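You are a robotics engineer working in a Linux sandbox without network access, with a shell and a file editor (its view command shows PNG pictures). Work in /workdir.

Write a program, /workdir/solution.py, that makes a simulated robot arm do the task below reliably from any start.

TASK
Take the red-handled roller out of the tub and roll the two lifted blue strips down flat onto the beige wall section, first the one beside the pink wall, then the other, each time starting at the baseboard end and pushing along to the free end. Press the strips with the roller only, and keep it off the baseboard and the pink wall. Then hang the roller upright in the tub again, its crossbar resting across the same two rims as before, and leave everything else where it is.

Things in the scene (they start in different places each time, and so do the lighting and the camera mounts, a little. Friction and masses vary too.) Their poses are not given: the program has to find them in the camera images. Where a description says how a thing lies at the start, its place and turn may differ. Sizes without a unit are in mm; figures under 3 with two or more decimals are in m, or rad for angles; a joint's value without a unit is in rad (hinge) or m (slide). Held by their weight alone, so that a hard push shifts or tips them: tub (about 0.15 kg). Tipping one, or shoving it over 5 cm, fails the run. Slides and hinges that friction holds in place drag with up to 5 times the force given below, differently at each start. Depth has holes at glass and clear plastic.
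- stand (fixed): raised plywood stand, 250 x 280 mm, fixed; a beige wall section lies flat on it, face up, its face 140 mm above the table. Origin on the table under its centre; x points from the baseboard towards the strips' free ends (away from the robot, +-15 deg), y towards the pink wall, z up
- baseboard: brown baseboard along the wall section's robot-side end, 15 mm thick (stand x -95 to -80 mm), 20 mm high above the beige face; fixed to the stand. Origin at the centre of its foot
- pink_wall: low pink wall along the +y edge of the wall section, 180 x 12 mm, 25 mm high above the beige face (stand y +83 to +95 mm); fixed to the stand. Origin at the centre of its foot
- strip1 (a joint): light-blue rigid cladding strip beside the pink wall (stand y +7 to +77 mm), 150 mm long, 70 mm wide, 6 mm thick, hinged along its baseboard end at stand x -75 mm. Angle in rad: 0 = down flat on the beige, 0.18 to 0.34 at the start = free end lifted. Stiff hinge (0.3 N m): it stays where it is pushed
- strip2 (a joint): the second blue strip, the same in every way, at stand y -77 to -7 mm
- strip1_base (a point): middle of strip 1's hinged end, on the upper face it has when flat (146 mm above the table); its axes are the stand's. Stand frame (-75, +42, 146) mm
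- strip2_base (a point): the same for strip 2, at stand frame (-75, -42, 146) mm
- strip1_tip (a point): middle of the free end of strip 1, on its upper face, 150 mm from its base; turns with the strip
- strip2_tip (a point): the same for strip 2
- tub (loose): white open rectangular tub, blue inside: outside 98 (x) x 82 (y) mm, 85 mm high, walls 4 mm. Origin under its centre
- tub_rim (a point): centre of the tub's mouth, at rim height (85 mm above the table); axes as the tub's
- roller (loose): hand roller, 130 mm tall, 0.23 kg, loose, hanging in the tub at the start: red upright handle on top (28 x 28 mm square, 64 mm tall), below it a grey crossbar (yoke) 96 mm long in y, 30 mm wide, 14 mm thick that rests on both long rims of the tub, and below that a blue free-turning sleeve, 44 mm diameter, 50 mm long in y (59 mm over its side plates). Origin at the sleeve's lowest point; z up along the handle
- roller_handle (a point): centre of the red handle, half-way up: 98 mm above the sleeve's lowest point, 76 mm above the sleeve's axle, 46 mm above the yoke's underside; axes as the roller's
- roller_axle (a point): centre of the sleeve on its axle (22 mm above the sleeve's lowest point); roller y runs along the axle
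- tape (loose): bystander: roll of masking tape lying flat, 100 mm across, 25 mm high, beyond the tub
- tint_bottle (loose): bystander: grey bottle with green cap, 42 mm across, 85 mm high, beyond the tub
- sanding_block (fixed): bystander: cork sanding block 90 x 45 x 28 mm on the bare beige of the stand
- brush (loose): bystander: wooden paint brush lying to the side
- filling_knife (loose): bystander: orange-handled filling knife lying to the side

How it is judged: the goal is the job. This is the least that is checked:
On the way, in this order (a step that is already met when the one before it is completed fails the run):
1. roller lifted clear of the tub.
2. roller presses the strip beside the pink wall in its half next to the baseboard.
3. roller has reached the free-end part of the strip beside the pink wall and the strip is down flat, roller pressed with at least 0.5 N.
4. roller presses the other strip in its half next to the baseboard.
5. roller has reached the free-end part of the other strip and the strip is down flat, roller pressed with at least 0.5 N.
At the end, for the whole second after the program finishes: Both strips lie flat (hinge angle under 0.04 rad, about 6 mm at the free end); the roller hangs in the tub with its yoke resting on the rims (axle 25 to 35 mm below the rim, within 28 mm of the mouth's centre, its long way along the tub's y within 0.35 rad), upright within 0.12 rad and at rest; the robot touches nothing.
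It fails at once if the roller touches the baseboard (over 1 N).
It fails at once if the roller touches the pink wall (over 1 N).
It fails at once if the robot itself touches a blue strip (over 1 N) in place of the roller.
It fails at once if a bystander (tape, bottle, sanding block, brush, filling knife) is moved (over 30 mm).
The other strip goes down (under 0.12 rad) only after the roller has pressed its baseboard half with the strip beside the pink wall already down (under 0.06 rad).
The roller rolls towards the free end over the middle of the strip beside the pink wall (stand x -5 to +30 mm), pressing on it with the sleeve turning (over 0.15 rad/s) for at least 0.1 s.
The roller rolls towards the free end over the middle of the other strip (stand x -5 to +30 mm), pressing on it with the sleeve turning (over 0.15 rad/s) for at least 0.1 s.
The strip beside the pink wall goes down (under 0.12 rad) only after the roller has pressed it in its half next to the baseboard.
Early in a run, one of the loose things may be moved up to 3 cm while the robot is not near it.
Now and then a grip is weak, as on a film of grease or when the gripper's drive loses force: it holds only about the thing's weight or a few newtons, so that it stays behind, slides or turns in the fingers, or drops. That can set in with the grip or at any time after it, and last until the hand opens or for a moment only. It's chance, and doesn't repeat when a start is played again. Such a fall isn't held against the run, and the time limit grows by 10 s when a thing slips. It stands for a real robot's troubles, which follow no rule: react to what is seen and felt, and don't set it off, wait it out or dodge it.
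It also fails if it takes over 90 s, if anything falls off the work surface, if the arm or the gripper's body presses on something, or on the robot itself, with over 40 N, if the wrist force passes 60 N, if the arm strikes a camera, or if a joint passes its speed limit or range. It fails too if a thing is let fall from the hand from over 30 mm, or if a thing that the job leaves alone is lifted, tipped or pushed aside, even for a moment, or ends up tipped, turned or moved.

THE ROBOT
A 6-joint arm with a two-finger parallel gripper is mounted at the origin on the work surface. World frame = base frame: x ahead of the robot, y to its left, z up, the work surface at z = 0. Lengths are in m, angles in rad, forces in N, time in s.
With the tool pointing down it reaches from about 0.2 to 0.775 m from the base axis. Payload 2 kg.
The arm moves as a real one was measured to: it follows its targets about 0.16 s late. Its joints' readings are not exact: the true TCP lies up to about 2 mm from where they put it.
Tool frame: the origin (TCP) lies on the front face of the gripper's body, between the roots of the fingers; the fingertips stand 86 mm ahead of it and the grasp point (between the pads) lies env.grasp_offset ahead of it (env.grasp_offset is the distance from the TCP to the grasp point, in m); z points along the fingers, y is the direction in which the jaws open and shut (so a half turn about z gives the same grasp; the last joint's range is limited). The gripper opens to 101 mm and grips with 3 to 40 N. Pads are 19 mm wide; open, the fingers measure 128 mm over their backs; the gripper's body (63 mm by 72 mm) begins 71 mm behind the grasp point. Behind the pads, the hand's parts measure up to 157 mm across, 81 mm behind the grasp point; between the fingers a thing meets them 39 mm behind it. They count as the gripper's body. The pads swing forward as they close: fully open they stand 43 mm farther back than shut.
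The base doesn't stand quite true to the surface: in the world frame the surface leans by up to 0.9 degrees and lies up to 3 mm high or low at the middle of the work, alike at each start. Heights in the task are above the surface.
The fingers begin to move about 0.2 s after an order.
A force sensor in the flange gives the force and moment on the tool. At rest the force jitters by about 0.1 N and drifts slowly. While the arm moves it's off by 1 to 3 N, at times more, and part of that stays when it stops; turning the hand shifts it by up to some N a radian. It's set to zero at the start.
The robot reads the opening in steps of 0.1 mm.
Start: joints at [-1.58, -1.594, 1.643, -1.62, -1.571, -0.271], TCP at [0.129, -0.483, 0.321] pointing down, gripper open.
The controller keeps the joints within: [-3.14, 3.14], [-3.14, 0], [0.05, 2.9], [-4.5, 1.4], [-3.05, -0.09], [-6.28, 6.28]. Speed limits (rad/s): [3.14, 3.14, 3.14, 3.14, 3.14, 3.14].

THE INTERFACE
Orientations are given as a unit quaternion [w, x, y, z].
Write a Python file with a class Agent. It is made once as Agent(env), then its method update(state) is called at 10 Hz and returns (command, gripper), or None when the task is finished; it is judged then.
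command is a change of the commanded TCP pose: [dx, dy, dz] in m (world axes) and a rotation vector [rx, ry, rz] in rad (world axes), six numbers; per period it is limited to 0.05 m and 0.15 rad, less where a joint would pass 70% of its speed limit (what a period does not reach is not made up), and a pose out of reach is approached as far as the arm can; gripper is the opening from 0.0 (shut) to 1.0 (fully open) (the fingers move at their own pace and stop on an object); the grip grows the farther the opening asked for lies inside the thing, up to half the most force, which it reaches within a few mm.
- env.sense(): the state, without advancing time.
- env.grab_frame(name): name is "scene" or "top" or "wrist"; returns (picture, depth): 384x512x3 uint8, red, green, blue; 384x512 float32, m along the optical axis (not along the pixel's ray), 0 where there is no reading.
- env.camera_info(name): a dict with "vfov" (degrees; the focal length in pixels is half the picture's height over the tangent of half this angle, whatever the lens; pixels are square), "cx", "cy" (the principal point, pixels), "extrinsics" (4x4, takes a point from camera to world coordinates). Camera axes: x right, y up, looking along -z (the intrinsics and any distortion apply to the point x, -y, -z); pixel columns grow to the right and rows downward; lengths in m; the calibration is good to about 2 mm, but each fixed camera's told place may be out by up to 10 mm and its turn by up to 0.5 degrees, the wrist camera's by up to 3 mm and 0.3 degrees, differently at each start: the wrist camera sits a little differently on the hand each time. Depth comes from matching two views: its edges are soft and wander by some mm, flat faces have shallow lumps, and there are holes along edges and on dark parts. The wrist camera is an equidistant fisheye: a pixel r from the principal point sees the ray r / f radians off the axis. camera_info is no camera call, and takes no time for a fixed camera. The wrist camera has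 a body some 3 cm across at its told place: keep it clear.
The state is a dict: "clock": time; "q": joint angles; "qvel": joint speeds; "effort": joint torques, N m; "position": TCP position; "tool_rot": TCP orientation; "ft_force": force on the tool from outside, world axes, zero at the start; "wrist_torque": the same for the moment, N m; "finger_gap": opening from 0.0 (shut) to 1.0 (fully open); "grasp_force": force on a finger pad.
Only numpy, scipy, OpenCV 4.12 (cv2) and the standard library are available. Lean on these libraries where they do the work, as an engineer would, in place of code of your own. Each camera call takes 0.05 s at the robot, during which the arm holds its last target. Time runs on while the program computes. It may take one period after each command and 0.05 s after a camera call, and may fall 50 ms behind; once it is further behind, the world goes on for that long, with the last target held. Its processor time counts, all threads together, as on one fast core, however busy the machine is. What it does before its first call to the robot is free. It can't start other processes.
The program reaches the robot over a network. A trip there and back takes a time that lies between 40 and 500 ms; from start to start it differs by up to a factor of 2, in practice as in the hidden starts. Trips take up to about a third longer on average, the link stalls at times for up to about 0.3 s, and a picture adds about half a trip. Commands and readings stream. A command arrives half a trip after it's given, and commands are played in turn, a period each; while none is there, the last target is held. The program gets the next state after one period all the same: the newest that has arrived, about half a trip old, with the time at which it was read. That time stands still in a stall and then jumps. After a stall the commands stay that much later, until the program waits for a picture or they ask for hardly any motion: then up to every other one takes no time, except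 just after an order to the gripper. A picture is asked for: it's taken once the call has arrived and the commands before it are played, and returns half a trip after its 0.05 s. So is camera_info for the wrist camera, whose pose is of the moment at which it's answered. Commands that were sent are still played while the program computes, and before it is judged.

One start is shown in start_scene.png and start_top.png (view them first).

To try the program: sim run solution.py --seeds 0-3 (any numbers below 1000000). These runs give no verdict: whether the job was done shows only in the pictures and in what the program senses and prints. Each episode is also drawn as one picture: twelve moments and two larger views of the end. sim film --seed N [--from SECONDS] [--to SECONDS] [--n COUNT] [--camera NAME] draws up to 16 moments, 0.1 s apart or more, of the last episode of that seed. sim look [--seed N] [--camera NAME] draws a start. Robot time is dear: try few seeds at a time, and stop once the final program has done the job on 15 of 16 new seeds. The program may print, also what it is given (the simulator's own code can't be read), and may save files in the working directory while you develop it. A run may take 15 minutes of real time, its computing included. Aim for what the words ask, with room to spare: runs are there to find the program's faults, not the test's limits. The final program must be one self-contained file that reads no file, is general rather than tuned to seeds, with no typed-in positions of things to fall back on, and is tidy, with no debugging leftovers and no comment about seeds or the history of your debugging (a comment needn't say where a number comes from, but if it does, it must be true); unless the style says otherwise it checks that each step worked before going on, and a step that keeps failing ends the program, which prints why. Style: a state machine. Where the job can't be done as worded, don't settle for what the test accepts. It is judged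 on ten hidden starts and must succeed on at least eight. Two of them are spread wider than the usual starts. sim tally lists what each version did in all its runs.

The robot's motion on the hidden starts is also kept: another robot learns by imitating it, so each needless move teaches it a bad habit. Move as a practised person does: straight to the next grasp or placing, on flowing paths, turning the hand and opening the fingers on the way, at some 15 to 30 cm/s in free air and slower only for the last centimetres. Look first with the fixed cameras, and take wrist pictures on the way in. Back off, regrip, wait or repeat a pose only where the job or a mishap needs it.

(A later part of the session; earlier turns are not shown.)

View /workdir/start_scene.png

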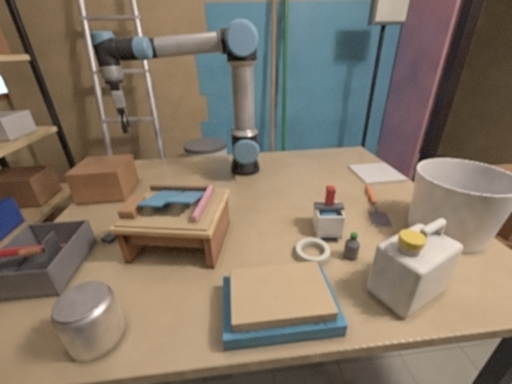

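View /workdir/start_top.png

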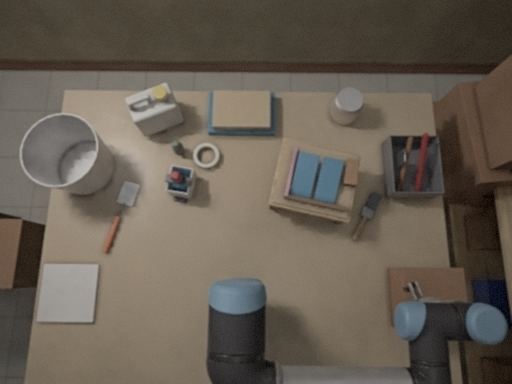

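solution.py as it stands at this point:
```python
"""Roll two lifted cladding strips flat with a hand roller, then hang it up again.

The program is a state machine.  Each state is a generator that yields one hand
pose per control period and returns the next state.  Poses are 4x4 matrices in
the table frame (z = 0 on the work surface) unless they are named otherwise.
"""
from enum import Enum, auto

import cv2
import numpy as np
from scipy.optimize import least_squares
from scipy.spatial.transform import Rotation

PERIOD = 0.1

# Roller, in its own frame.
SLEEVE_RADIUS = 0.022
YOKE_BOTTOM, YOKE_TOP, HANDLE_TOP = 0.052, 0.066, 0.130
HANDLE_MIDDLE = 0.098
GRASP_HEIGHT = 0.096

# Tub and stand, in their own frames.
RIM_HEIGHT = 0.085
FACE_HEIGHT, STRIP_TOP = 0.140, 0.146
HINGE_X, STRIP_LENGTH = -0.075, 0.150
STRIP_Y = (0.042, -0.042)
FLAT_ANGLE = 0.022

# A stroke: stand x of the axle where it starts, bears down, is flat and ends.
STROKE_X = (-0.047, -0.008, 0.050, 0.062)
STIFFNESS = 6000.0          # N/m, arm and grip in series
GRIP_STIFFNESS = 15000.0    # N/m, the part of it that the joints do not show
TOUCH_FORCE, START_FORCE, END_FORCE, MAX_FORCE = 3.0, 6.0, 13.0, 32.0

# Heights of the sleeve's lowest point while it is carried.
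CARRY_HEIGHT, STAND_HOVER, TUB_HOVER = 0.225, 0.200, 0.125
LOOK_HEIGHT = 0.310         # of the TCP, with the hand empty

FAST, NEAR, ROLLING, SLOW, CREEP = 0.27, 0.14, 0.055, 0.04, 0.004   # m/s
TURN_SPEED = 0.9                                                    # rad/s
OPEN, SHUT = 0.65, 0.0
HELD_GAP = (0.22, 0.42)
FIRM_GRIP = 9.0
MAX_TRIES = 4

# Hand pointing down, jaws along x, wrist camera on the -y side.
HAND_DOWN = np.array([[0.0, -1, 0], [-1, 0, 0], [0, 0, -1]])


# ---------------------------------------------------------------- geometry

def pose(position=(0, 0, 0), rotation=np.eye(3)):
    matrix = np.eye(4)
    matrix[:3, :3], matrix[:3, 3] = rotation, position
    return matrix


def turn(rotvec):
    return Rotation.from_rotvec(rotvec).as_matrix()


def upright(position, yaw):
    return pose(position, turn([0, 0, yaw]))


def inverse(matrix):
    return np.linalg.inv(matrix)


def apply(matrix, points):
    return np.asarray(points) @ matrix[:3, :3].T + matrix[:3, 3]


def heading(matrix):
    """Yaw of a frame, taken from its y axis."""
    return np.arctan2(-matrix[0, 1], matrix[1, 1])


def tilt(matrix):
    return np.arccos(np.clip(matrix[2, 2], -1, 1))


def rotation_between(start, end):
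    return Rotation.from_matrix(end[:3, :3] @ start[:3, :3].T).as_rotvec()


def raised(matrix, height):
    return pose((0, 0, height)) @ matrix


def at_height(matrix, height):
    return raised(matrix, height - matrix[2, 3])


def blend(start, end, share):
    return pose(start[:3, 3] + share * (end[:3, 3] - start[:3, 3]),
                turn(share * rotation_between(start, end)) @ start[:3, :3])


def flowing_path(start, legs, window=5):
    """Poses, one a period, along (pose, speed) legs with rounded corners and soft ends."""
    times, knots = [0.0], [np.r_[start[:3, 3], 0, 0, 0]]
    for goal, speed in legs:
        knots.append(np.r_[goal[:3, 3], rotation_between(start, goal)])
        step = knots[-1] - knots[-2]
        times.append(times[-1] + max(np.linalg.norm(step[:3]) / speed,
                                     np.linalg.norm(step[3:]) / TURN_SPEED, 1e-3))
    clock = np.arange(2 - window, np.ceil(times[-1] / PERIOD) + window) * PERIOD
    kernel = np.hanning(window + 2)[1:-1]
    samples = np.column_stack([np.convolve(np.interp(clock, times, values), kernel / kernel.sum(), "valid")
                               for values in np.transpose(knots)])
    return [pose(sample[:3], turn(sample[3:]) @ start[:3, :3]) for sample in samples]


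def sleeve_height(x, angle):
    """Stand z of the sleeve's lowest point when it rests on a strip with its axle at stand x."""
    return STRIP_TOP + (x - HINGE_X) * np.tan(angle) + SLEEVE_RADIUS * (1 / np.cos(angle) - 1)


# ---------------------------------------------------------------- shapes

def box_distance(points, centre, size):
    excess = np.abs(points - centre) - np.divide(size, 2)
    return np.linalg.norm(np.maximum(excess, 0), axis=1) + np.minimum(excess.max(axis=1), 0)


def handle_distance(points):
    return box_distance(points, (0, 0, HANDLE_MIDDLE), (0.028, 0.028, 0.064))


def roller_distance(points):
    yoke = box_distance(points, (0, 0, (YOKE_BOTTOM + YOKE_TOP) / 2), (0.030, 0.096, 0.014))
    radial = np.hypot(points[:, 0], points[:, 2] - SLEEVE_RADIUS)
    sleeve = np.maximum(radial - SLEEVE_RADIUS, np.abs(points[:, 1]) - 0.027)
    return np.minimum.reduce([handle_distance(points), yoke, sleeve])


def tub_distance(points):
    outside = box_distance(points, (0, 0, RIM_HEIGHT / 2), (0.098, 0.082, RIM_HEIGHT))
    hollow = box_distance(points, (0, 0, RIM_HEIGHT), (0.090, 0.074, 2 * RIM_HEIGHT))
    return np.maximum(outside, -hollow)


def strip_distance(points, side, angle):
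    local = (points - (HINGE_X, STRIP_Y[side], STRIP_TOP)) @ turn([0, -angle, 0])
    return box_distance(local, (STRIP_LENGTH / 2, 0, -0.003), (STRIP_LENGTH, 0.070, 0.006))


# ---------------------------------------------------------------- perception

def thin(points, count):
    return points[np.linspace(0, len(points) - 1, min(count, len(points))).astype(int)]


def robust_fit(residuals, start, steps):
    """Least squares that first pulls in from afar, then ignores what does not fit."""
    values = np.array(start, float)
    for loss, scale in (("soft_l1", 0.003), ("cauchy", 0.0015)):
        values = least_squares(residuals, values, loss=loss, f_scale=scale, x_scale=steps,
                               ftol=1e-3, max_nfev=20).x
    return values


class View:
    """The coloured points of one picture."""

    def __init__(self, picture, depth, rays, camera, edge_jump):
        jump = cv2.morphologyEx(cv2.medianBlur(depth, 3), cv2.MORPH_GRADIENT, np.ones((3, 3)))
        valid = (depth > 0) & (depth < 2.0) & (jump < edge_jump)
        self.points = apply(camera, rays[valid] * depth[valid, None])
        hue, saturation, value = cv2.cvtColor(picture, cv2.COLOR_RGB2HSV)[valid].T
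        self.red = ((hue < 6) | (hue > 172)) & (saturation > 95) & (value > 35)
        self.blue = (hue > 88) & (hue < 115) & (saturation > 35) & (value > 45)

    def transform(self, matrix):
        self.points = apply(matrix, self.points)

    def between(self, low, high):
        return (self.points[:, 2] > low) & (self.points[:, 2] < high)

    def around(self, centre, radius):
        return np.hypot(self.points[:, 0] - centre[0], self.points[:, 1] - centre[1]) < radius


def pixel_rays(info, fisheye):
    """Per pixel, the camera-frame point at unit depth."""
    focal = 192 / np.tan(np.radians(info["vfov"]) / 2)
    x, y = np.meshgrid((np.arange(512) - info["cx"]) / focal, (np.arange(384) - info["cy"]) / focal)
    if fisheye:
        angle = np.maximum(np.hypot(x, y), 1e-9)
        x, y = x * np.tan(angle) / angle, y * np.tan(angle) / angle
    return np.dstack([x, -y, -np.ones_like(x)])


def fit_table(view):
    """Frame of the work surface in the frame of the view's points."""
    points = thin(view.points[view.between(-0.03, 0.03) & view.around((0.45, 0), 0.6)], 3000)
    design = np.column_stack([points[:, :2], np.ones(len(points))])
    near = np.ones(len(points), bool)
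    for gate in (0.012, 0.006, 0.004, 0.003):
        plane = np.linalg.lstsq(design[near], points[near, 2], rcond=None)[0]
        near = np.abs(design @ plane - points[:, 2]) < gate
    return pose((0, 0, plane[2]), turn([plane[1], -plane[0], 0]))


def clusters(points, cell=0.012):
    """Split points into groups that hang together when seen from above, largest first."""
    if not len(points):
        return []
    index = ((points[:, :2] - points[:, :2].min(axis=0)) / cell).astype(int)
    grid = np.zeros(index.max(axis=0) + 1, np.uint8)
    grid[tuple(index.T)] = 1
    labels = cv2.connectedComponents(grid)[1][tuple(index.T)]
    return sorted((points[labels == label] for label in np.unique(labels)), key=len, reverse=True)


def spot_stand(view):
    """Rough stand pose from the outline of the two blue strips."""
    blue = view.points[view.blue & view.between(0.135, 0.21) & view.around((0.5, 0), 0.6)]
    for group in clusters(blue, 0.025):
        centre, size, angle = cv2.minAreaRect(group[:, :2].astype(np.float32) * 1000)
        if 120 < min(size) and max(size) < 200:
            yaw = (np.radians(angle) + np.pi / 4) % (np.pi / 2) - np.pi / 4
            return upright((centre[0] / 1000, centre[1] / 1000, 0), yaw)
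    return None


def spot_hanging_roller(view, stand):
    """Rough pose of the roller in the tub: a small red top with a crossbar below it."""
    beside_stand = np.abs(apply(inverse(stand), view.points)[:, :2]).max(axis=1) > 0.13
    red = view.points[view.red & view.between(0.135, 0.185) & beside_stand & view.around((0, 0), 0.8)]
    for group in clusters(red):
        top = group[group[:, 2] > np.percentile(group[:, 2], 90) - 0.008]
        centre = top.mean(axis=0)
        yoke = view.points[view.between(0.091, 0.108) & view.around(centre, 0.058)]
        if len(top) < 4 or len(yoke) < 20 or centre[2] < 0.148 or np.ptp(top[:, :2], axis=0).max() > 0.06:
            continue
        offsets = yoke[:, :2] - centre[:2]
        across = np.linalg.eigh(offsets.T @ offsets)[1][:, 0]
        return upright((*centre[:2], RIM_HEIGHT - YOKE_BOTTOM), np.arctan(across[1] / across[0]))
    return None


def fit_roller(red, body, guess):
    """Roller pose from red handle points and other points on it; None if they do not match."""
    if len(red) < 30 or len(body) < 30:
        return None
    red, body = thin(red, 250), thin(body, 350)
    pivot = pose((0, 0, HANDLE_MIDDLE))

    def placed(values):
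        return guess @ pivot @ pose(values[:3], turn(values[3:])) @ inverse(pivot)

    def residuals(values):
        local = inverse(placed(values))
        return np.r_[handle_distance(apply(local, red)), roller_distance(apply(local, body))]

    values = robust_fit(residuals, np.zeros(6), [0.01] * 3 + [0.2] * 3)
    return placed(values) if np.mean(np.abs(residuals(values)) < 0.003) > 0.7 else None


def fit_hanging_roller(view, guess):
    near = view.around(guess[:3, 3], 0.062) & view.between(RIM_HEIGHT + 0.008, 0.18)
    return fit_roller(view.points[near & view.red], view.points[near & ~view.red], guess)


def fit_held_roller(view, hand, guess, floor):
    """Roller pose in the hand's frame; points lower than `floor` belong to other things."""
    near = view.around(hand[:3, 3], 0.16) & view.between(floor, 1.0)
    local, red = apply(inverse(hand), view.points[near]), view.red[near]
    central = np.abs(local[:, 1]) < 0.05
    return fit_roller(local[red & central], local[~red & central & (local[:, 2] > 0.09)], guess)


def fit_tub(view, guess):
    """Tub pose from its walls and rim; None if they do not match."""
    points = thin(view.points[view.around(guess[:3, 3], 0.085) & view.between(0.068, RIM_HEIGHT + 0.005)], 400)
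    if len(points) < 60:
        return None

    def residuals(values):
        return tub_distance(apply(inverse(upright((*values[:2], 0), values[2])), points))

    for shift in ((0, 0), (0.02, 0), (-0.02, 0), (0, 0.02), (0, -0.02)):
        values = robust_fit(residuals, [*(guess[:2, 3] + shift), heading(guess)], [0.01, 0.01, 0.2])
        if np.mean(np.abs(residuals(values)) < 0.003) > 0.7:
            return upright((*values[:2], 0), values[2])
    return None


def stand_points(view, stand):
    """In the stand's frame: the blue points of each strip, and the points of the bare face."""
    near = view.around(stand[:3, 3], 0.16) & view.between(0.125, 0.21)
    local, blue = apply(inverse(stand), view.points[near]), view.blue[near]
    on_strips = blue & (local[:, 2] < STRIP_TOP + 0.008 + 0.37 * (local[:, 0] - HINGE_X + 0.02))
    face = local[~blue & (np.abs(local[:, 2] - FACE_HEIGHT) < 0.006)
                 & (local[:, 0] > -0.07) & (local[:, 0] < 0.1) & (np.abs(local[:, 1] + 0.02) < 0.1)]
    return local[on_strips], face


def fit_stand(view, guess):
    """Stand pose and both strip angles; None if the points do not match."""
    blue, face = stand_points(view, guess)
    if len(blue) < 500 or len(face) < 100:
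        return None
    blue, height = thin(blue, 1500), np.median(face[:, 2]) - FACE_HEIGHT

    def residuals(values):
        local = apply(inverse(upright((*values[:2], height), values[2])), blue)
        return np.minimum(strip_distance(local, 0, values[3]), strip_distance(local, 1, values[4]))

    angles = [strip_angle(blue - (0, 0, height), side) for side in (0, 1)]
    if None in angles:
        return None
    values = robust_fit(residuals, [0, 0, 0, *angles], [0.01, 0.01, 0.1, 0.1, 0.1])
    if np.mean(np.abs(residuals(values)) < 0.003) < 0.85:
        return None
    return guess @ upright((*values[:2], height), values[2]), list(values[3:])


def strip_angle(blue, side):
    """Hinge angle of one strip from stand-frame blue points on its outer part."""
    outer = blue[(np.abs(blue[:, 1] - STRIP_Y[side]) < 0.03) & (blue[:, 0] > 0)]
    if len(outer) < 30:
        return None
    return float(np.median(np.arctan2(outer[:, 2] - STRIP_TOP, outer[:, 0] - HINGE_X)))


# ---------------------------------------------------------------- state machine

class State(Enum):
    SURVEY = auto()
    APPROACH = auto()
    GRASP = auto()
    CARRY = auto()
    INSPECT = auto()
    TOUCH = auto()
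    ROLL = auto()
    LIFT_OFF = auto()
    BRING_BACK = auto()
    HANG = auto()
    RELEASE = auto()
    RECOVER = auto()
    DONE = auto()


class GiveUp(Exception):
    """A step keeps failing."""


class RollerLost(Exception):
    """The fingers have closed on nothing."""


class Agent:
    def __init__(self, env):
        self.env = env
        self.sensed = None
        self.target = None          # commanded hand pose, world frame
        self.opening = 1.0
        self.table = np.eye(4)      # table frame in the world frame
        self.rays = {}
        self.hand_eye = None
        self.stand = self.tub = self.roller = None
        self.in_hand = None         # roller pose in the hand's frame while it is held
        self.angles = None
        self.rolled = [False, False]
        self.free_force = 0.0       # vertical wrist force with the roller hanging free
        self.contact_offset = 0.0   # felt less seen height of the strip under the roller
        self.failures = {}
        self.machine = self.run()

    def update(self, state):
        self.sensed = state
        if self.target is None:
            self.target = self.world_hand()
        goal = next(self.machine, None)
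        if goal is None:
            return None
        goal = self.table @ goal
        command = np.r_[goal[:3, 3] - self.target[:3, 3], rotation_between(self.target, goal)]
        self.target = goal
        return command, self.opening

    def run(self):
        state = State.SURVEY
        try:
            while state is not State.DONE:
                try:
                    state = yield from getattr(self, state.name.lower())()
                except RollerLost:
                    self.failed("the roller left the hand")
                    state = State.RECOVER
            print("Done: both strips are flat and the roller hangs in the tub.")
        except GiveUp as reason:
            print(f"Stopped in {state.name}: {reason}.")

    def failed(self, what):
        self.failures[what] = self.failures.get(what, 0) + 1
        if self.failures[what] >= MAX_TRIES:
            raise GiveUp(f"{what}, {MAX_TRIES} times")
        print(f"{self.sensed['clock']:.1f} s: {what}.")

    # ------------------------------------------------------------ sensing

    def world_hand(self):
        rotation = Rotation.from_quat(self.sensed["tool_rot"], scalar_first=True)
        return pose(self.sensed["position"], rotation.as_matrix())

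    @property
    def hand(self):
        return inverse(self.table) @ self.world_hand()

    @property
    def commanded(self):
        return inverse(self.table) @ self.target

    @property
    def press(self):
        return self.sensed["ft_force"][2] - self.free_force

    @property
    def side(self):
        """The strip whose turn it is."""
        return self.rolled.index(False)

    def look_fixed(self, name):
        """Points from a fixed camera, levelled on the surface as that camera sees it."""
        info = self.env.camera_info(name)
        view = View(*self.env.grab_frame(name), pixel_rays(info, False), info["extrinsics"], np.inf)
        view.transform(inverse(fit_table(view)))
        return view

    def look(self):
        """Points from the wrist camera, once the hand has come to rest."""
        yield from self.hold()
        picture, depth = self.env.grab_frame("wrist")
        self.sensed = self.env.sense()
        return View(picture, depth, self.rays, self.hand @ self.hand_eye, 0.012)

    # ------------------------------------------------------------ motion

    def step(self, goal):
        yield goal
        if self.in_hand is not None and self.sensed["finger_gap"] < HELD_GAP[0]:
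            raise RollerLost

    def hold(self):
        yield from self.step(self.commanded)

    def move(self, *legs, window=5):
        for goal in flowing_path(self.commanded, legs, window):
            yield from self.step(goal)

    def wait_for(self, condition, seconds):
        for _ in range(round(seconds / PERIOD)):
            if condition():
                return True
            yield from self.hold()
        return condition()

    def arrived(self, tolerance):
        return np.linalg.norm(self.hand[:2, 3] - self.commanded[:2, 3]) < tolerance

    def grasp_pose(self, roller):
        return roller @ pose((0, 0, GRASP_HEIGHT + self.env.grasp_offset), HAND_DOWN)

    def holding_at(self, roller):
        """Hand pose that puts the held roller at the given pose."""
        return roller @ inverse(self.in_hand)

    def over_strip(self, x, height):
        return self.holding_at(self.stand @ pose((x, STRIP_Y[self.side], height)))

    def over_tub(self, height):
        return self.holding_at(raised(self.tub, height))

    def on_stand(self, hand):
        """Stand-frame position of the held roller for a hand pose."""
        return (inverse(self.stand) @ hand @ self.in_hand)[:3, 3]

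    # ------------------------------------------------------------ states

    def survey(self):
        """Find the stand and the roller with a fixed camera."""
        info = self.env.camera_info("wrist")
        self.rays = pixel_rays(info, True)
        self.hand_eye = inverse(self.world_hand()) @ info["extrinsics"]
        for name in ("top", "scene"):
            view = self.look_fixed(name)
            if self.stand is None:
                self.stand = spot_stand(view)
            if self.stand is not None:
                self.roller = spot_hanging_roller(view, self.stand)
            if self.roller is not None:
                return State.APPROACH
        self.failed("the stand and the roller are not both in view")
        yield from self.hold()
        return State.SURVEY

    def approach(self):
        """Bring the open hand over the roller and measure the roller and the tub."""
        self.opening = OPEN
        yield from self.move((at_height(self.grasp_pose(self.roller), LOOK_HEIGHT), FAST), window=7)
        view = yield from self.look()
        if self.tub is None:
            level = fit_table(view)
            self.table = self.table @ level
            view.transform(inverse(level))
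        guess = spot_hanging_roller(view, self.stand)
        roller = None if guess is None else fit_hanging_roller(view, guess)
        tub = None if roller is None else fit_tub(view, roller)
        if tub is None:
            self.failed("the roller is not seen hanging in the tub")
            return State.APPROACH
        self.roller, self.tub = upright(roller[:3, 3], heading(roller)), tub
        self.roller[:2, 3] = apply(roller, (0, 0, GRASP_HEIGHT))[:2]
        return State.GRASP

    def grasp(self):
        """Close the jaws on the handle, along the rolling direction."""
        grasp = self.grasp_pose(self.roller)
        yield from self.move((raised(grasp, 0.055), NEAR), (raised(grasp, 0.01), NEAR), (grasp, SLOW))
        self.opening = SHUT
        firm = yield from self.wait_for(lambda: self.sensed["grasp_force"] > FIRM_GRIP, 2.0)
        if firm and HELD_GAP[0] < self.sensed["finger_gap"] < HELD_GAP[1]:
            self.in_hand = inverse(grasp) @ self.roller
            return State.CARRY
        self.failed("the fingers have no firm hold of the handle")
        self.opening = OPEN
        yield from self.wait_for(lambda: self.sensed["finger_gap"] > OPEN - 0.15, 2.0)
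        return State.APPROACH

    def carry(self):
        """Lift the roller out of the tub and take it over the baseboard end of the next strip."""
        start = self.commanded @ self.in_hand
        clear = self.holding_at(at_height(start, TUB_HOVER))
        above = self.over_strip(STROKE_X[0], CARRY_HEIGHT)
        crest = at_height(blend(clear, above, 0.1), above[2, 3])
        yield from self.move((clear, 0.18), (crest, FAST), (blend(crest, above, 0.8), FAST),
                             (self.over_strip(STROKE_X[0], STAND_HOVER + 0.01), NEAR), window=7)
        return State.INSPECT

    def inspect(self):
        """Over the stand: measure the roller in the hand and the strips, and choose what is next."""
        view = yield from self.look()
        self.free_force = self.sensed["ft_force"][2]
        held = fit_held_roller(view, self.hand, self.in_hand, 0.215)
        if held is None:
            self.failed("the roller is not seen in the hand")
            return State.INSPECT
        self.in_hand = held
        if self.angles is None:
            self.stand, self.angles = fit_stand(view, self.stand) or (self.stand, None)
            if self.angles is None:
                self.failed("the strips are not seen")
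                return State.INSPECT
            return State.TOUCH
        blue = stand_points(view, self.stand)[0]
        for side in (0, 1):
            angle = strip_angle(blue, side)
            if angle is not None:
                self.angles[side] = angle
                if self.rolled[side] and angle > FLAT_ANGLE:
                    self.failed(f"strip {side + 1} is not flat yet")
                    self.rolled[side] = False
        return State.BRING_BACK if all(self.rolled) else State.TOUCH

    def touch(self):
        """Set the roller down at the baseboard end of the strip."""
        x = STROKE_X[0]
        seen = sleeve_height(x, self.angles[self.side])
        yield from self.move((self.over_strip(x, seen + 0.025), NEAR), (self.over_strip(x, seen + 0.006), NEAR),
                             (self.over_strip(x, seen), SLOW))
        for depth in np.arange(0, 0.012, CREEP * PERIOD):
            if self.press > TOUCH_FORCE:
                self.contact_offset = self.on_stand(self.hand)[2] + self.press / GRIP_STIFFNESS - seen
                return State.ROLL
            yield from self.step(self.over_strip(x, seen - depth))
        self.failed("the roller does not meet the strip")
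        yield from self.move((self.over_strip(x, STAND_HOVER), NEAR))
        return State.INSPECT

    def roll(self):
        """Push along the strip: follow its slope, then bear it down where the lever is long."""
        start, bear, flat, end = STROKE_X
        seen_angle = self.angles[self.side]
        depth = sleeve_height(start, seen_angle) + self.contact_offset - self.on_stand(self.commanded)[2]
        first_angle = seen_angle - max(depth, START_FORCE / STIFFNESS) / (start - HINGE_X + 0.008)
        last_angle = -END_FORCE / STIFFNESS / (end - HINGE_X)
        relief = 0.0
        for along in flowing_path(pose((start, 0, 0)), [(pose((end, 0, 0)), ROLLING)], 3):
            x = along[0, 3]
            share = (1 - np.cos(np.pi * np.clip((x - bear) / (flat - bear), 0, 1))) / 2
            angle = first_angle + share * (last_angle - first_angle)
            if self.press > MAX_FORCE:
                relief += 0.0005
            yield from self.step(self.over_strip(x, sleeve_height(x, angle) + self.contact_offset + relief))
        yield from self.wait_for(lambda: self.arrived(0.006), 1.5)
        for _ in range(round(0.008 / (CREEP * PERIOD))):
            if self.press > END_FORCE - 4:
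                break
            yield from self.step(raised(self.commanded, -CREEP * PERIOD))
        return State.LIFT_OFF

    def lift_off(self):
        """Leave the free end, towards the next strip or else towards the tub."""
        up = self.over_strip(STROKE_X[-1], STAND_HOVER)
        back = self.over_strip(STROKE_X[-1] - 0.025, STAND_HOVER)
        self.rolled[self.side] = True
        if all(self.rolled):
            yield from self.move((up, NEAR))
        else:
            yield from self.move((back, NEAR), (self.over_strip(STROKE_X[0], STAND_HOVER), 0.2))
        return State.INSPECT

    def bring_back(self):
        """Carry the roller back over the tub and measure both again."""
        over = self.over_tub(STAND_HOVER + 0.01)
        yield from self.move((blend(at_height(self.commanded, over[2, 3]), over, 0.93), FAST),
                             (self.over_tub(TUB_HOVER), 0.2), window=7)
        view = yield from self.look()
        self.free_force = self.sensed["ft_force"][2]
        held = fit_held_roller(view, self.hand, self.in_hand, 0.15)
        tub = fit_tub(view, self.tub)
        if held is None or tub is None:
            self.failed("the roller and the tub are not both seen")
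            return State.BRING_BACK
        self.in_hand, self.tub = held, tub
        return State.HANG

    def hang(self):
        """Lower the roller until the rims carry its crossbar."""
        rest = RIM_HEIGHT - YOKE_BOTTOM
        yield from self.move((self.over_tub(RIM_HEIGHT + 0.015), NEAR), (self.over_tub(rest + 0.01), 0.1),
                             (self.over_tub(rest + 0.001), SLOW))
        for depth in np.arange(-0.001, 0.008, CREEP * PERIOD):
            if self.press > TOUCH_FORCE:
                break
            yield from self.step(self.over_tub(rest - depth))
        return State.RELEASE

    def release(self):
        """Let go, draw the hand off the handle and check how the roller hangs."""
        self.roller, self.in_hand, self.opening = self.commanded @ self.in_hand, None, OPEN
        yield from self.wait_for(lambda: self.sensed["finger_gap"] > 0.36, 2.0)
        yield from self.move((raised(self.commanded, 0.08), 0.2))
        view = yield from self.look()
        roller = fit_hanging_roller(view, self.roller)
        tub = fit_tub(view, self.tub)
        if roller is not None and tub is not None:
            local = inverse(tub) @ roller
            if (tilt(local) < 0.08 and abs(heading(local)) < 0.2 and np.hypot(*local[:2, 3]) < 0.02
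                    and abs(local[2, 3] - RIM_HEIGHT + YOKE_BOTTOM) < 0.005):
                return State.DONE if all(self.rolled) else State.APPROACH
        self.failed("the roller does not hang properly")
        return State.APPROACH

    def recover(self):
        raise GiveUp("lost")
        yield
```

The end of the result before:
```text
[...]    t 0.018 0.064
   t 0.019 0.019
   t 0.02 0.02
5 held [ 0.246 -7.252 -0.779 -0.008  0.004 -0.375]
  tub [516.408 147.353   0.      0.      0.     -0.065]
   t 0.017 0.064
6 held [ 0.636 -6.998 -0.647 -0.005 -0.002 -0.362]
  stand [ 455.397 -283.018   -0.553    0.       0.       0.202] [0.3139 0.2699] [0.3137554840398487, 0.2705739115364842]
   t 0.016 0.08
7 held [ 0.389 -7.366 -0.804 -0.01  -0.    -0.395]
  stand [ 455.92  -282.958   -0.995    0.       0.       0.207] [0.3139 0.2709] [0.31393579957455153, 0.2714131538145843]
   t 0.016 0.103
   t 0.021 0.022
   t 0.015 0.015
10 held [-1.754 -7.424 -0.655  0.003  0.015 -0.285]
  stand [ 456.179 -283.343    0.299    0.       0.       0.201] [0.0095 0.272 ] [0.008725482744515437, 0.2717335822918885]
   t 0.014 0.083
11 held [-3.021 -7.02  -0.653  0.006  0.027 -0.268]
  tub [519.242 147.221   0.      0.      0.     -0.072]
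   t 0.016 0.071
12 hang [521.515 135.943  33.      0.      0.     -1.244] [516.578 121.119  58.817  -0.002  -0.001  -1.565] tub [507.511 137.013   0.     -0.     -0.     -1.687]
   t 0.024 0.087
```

```bash
cd /workdir; python3 - <<'E'
s=open('solution.py').read()
s=s.replace('''        yield from self.hold()
        picture, depth''','''        for _ in range(SETTLE_PERIODS):
            yield from self.hold()
        picture, depth''').replace("PERIOD = 0.1\n","PERIOD = 0.1\nSETTLE_PERIODS = 2\n")
open('solution.py','w').write(s)
E
cat > dev/tail.py <<'E'

import pickle,os
np.set_printoptions(precision=3,suppress=True,linewidth=200)
def _d(T): return None if T is None else np.r_[T[:3,3]*1000,Rotation.from_matrix(T[:3,:3]).as_rotvec()].round(3)
class _Env:
    def __init__(s,e,a): s.e=e;s.a=a;s.grasp_offset=e.grasp_offset
    def sense(s): return s.e.sense()
    def camera_info(s,n): return s.e.camera_info(n)
    def grab_frame(s,n):
        r=s.e.grab_frame(n);a=s.a
        a._pics.append(dict(n=n,im=r[0],dep=r[1],st=s.e.sense(),state=a._state,table=a.table.copy(),he=a.hand_eye,in_hand=a.in_hand,stand=a.stand,tub=a.tub,info=None if n=='wrist' else s.e.camera_info(n),rays=a.rays if len(a._pics)<2 else None));return r
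_Base=Agent
class Agent(_Base):
    def __init__(s,env):
        s._pics=[];s._log=[];s._state='';super().__init__(_Env(env,s));s._id=os.urandom(2).hex();print('id',s._id)
        for st in State:
            n=st.name.lower()
            if hasattr(s,n): setattr(s,n,s._wrap(n,getattr(s,n)))
    def _wrap(s,n,f):
        def g():
            s._state=n;k=len(s._log);r=yield from f();x=''
            if n=='approach': x=f'roller {_d(s.roller)} tub {_d(s.tub)}'
            if n in('inspect','bring_back') and s.in_hand is not None: x=f'held {_d(inverse(inverse(s.grasp_pose(np.eye(4))))@s.in_hand)} ang {np.array(s.angles)} gap {s.sensed["finger_gap"]:.3f} gf {s.sensed["grasp_force"]:.1f}'
            if n=='bring_back': x+=f' tub {_d(s.tub)}'
            if n=='touch': x=f'offset {s.contact_offset*1000:.1f}'
            if n=='roll': x='F '+' '.join('%.0f'%l['press'] for l in s._log[k:])
            if n=='hang': x='F %.1f z %.1f'%(s.press,(s.hand@s.in_hand)[2,3]*1000) if s.in_hand is not None else ''
            if x: print('%.1f %s %s'%(s.sensed['clock'],n,x))
            return r
        return g
    def update(s,st):
        r=super().update(st)
        s._log.append(dict(st=st,state=s._state,cmd=s.commanded,hand=s.hand,press=s.press,opening=s.opening,on=s.on_stand(s.hand) if s.in_hand is not None else None))
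        if r is None: pickle.dump((s._log,s._pics),open(f'/workdir/dev/r_{s._id}.pkl','wb'))
        return r
E
cat > dev/go.sh <<'E'
cd /workdir; cat solution.py dev/tail.py $2 > dev/dbg.py; sim run dev/dbg.py --seeds $1 | grep -v drawn
E
cat > dev/l.py <<'E'
import pickle,sys,numpy as np,cv2
np.set_printoptions(precision=4,suppress=True,linewidth=200)
log,pics=pickle.load(open(f'dev/r_{sys.argv[1]}.pkl','rb'));a,b=map(float,sys.argv[2:4])
for l in log:
    st=l['st']
    if a<=st['clock']<=b:print('%.2f'%st['clock'],l['state'],(l['cmd'][:3,3]*1000).round(1),(l['hand'][:3,3]*1000).round(1),None if l['on'] is None else (l['on']*1000).round(1),st['ft_force'].round(1),'%.1f'%l['press'],l['opening'],round(st['finger_gap'],3),round(st['grasp_force'],1))
T=[cv2.putText(p['im'][...,::-1].copy(),'%s %.1f'%(p['state'],p['st']['clock']),(5,15),0,.5,(0,255,255)) for p in pics][:12]
while len(T)%3:T.append(T[0]*0)
cv2.imwrite('dev/o.png',np.vstack([np.hstack(T[i:i+3]) for i in range(0,len(T),3)]))
E
sh dev/go.sh 0-3
```

```text
seed 0: ran (31.07 s, 0.12 s of it while the program computed)
  peaks (forces smoothed over 0.04 s; joint_speed as a share of its limit): {'wrist_N': 21.82, 'joint_speed': 0.28}
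  printed:
    id 4968
    3.7 approach roller [514.04  -97.518  31.833   0.      0.      0.285] tub [516.323 -95.803   0.      0.      0.      0.295]
    9.8 inspect held [ 0.076 -0.254 -0.845 -0.004  0.002  0.015] ang [0.297 0.296] gap 0.274 gf 18.9
    11.6 touch offset -1.6
    14.0 roll F 4 7 11 14 14 17 19 18 15 14 13 12 11 11 11 10 11 9 10 9 8 8 11 12
    16.1 inspect held [-0.258 -0.692 -0.858 -0.009  0.004  0.02 ] ang [-0.006  0.294] gap 0.274 gf 18.8
    17.9 touch offset -1.5
    20.3 roll F 5 8 9 9 8 9 8 7 5 5 5 4 4 4 4 3 4 4 4 4 3 4 8 10
    21.7 inspect held [-0.185 -0.814 -0.85  -0.011  0.01   0.018] ang [-0.012 -0.009] gap 0.274 gf 18.8
    24.6 bring_back held [-0.209 -0.854 -0.784 -0.01   0.003  0.015] ang [-0.012 -0.009] gap 0.274 gf 18.8 tub [516.08  -95.615   0.      0.      0.      0.306]
    27.4 hang F 3.5 z 31.2
    Done: both strips are flat and the roller hangs in the tub.
seed 1: ran (29.68 s, 0.12 s of it while the program computed)
  peaks (forces smoothed over 0.04 s; joint_speed as a share of its limit): {'wrist_N': 18.0, 'joint_speed': 0.28}
  printed:
    id 4e3d
    4.2 approach roller [511.625 148.387  32.627   0.      0.     -0.143] tub [516.513 146.554   0.      0.      0.     -0.062]
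    10.1 inspect held [ 3.492 -0.475 -0.164 -0.001 -0.008  0.029] ang [0.314 0.271] gap 0.276 gf 17.9
    11.8 touch offset -0.4
    14.1 roll F 5 10 13 16 18 18 15 15 13 12 11 10 10 9 10 9 8 9 7 7 7 13 17
    16.0 inspect held [ 3.034 -0.437 -0.292 -0.002  0.003  0.039] ang [-0.     0.273] gap 0.276 gf 18.0
    17.4 touch offset -0.2
    19.7 roll F 4 8 11 13 14 15 17 18 17 15 14 13 13 11 12 11 10 10 10 9 9 10 14
    21.1 inspect held [ 3.316 -0.69  -0.31  -0.004  0.002  0.032] ang [0.008 0.003] gap 0.276 gf 18.0
    24.3 bring_back held [ 3.007 -0.85  -0.361 -0.006  0.003  0.051] ang [0.008 0.003] gap 0.276 gf 18.0 tub [516.224 146.16    0.      0.      0.     -0.081]
    26.5 hang F 4.0 z 32.5
    Done: both strips are flat and the roller hangs in the tub.
seed 2: ran (32.25 s, 0.3 s of it while the program computed)
  peaks (forces smoothed over 0.04 s; joint_speed as a share of its limit): {'wrist_N': 24.99, 'joint_speed': 0.28}
  printed:
    id 9112
    4.5 approach roller [404.143 153.724  32.667   0.      0.      0.303] tub [400.454 153.848   0.      0.      0.      0.313]
    10.6 inspect held [ 0.887  0.585  0.132  0.    -0.001  0.019] ang [0.225 0.179] gap 0.274 gf 18.1
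    12.3 touch offset -0.0
    14.8 roll F 6 9 12 13 13 12 10 9 9 7 7 6 6 6 5 5 5 4 5 4 4 6 15 18 18
    17.1 inspect held [ 0.856  0.527  0.071 -0.     0.001  0.016] ang [-0.001  0.177] gap 0.274 gf 18.1
    18.6 touch offset -0.2
    21.2 roll F 4 7 11 15 17 17 18 18 20 21 19 17 16 14 12 13 12 11 11 11 10 10 10 13 15 17
    22.7 inspect held [0.136 0.836 0.125 0.002 0.005 0.021] ang [0.011 0.004] gap 0.274 gf 18.2
    26.4 bring_back held [0.428 0.734 0.196 0.    0.007 0.006] ang [0.011 0.004] gap 0.274 gf 18.2 tub [400.386 153.889   0.      0.      0.      0.318]
    28.6 hang F 7.1 z 33.0
    Done: both strips are flat and the roller hangs in the tub.
seed 3: ran (30.47 s, 0.12 s of it while the program computed)
  peaks (forces smoothed over 0.04 s; joint_speed as a share of its limit): {'wrist_N': 21.33, 'joint_speed': 0.21}
  printed:
    id 73cf
    3.9 approach roller [ 552.556 -171.032   32.664    0.       0.       0.178] tub [ 553.945 -173.18     0.       0.       0.       0.159]
    9.7 inspect held [ 0.132 -0.503 -0.47  -0.009  0.009  0.014] ang [0.292 0.213] gap 0.273 gf 19.8
    11.4 touch offset -0.7
    13.9 roll F 5 7 7 7 7 7 6 5 5 4 4 3 2 3 4 2 3 3 3 3 3 1 8 12 14
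    16.1 inspect held [-0.036 -0.222 -0.396 -0.005  0.01  -0.004] ang [-0.003  0.212] gap 0.273 gf 19.8
    17.7 touch offset -0.4
    20.2 roll F 5 9 11 11 11 10 9 7 7 7 5 5 4 4 4 4 5 3 3 3 4 3 10 12 12
    21.8 inspect held [-0.062 -0.111 -0.426 -0.004  0.013  0.008] ang [-0.002 -0.002] gap 0.273 gf 19.8
    24.4 bring_back held [ 0.212 -0.069 -0.39  -0.003  0.001  0.006] ang [-0.002 -0.002] gap 0.273 gf 19.8 tub [ 553.604 -173.15     0.       0.       0.       0.16 ]
    26.8 hang F 7.1 z 32.3
    Done: both strips are flat and the roller hangs in the tub.
4 run
```

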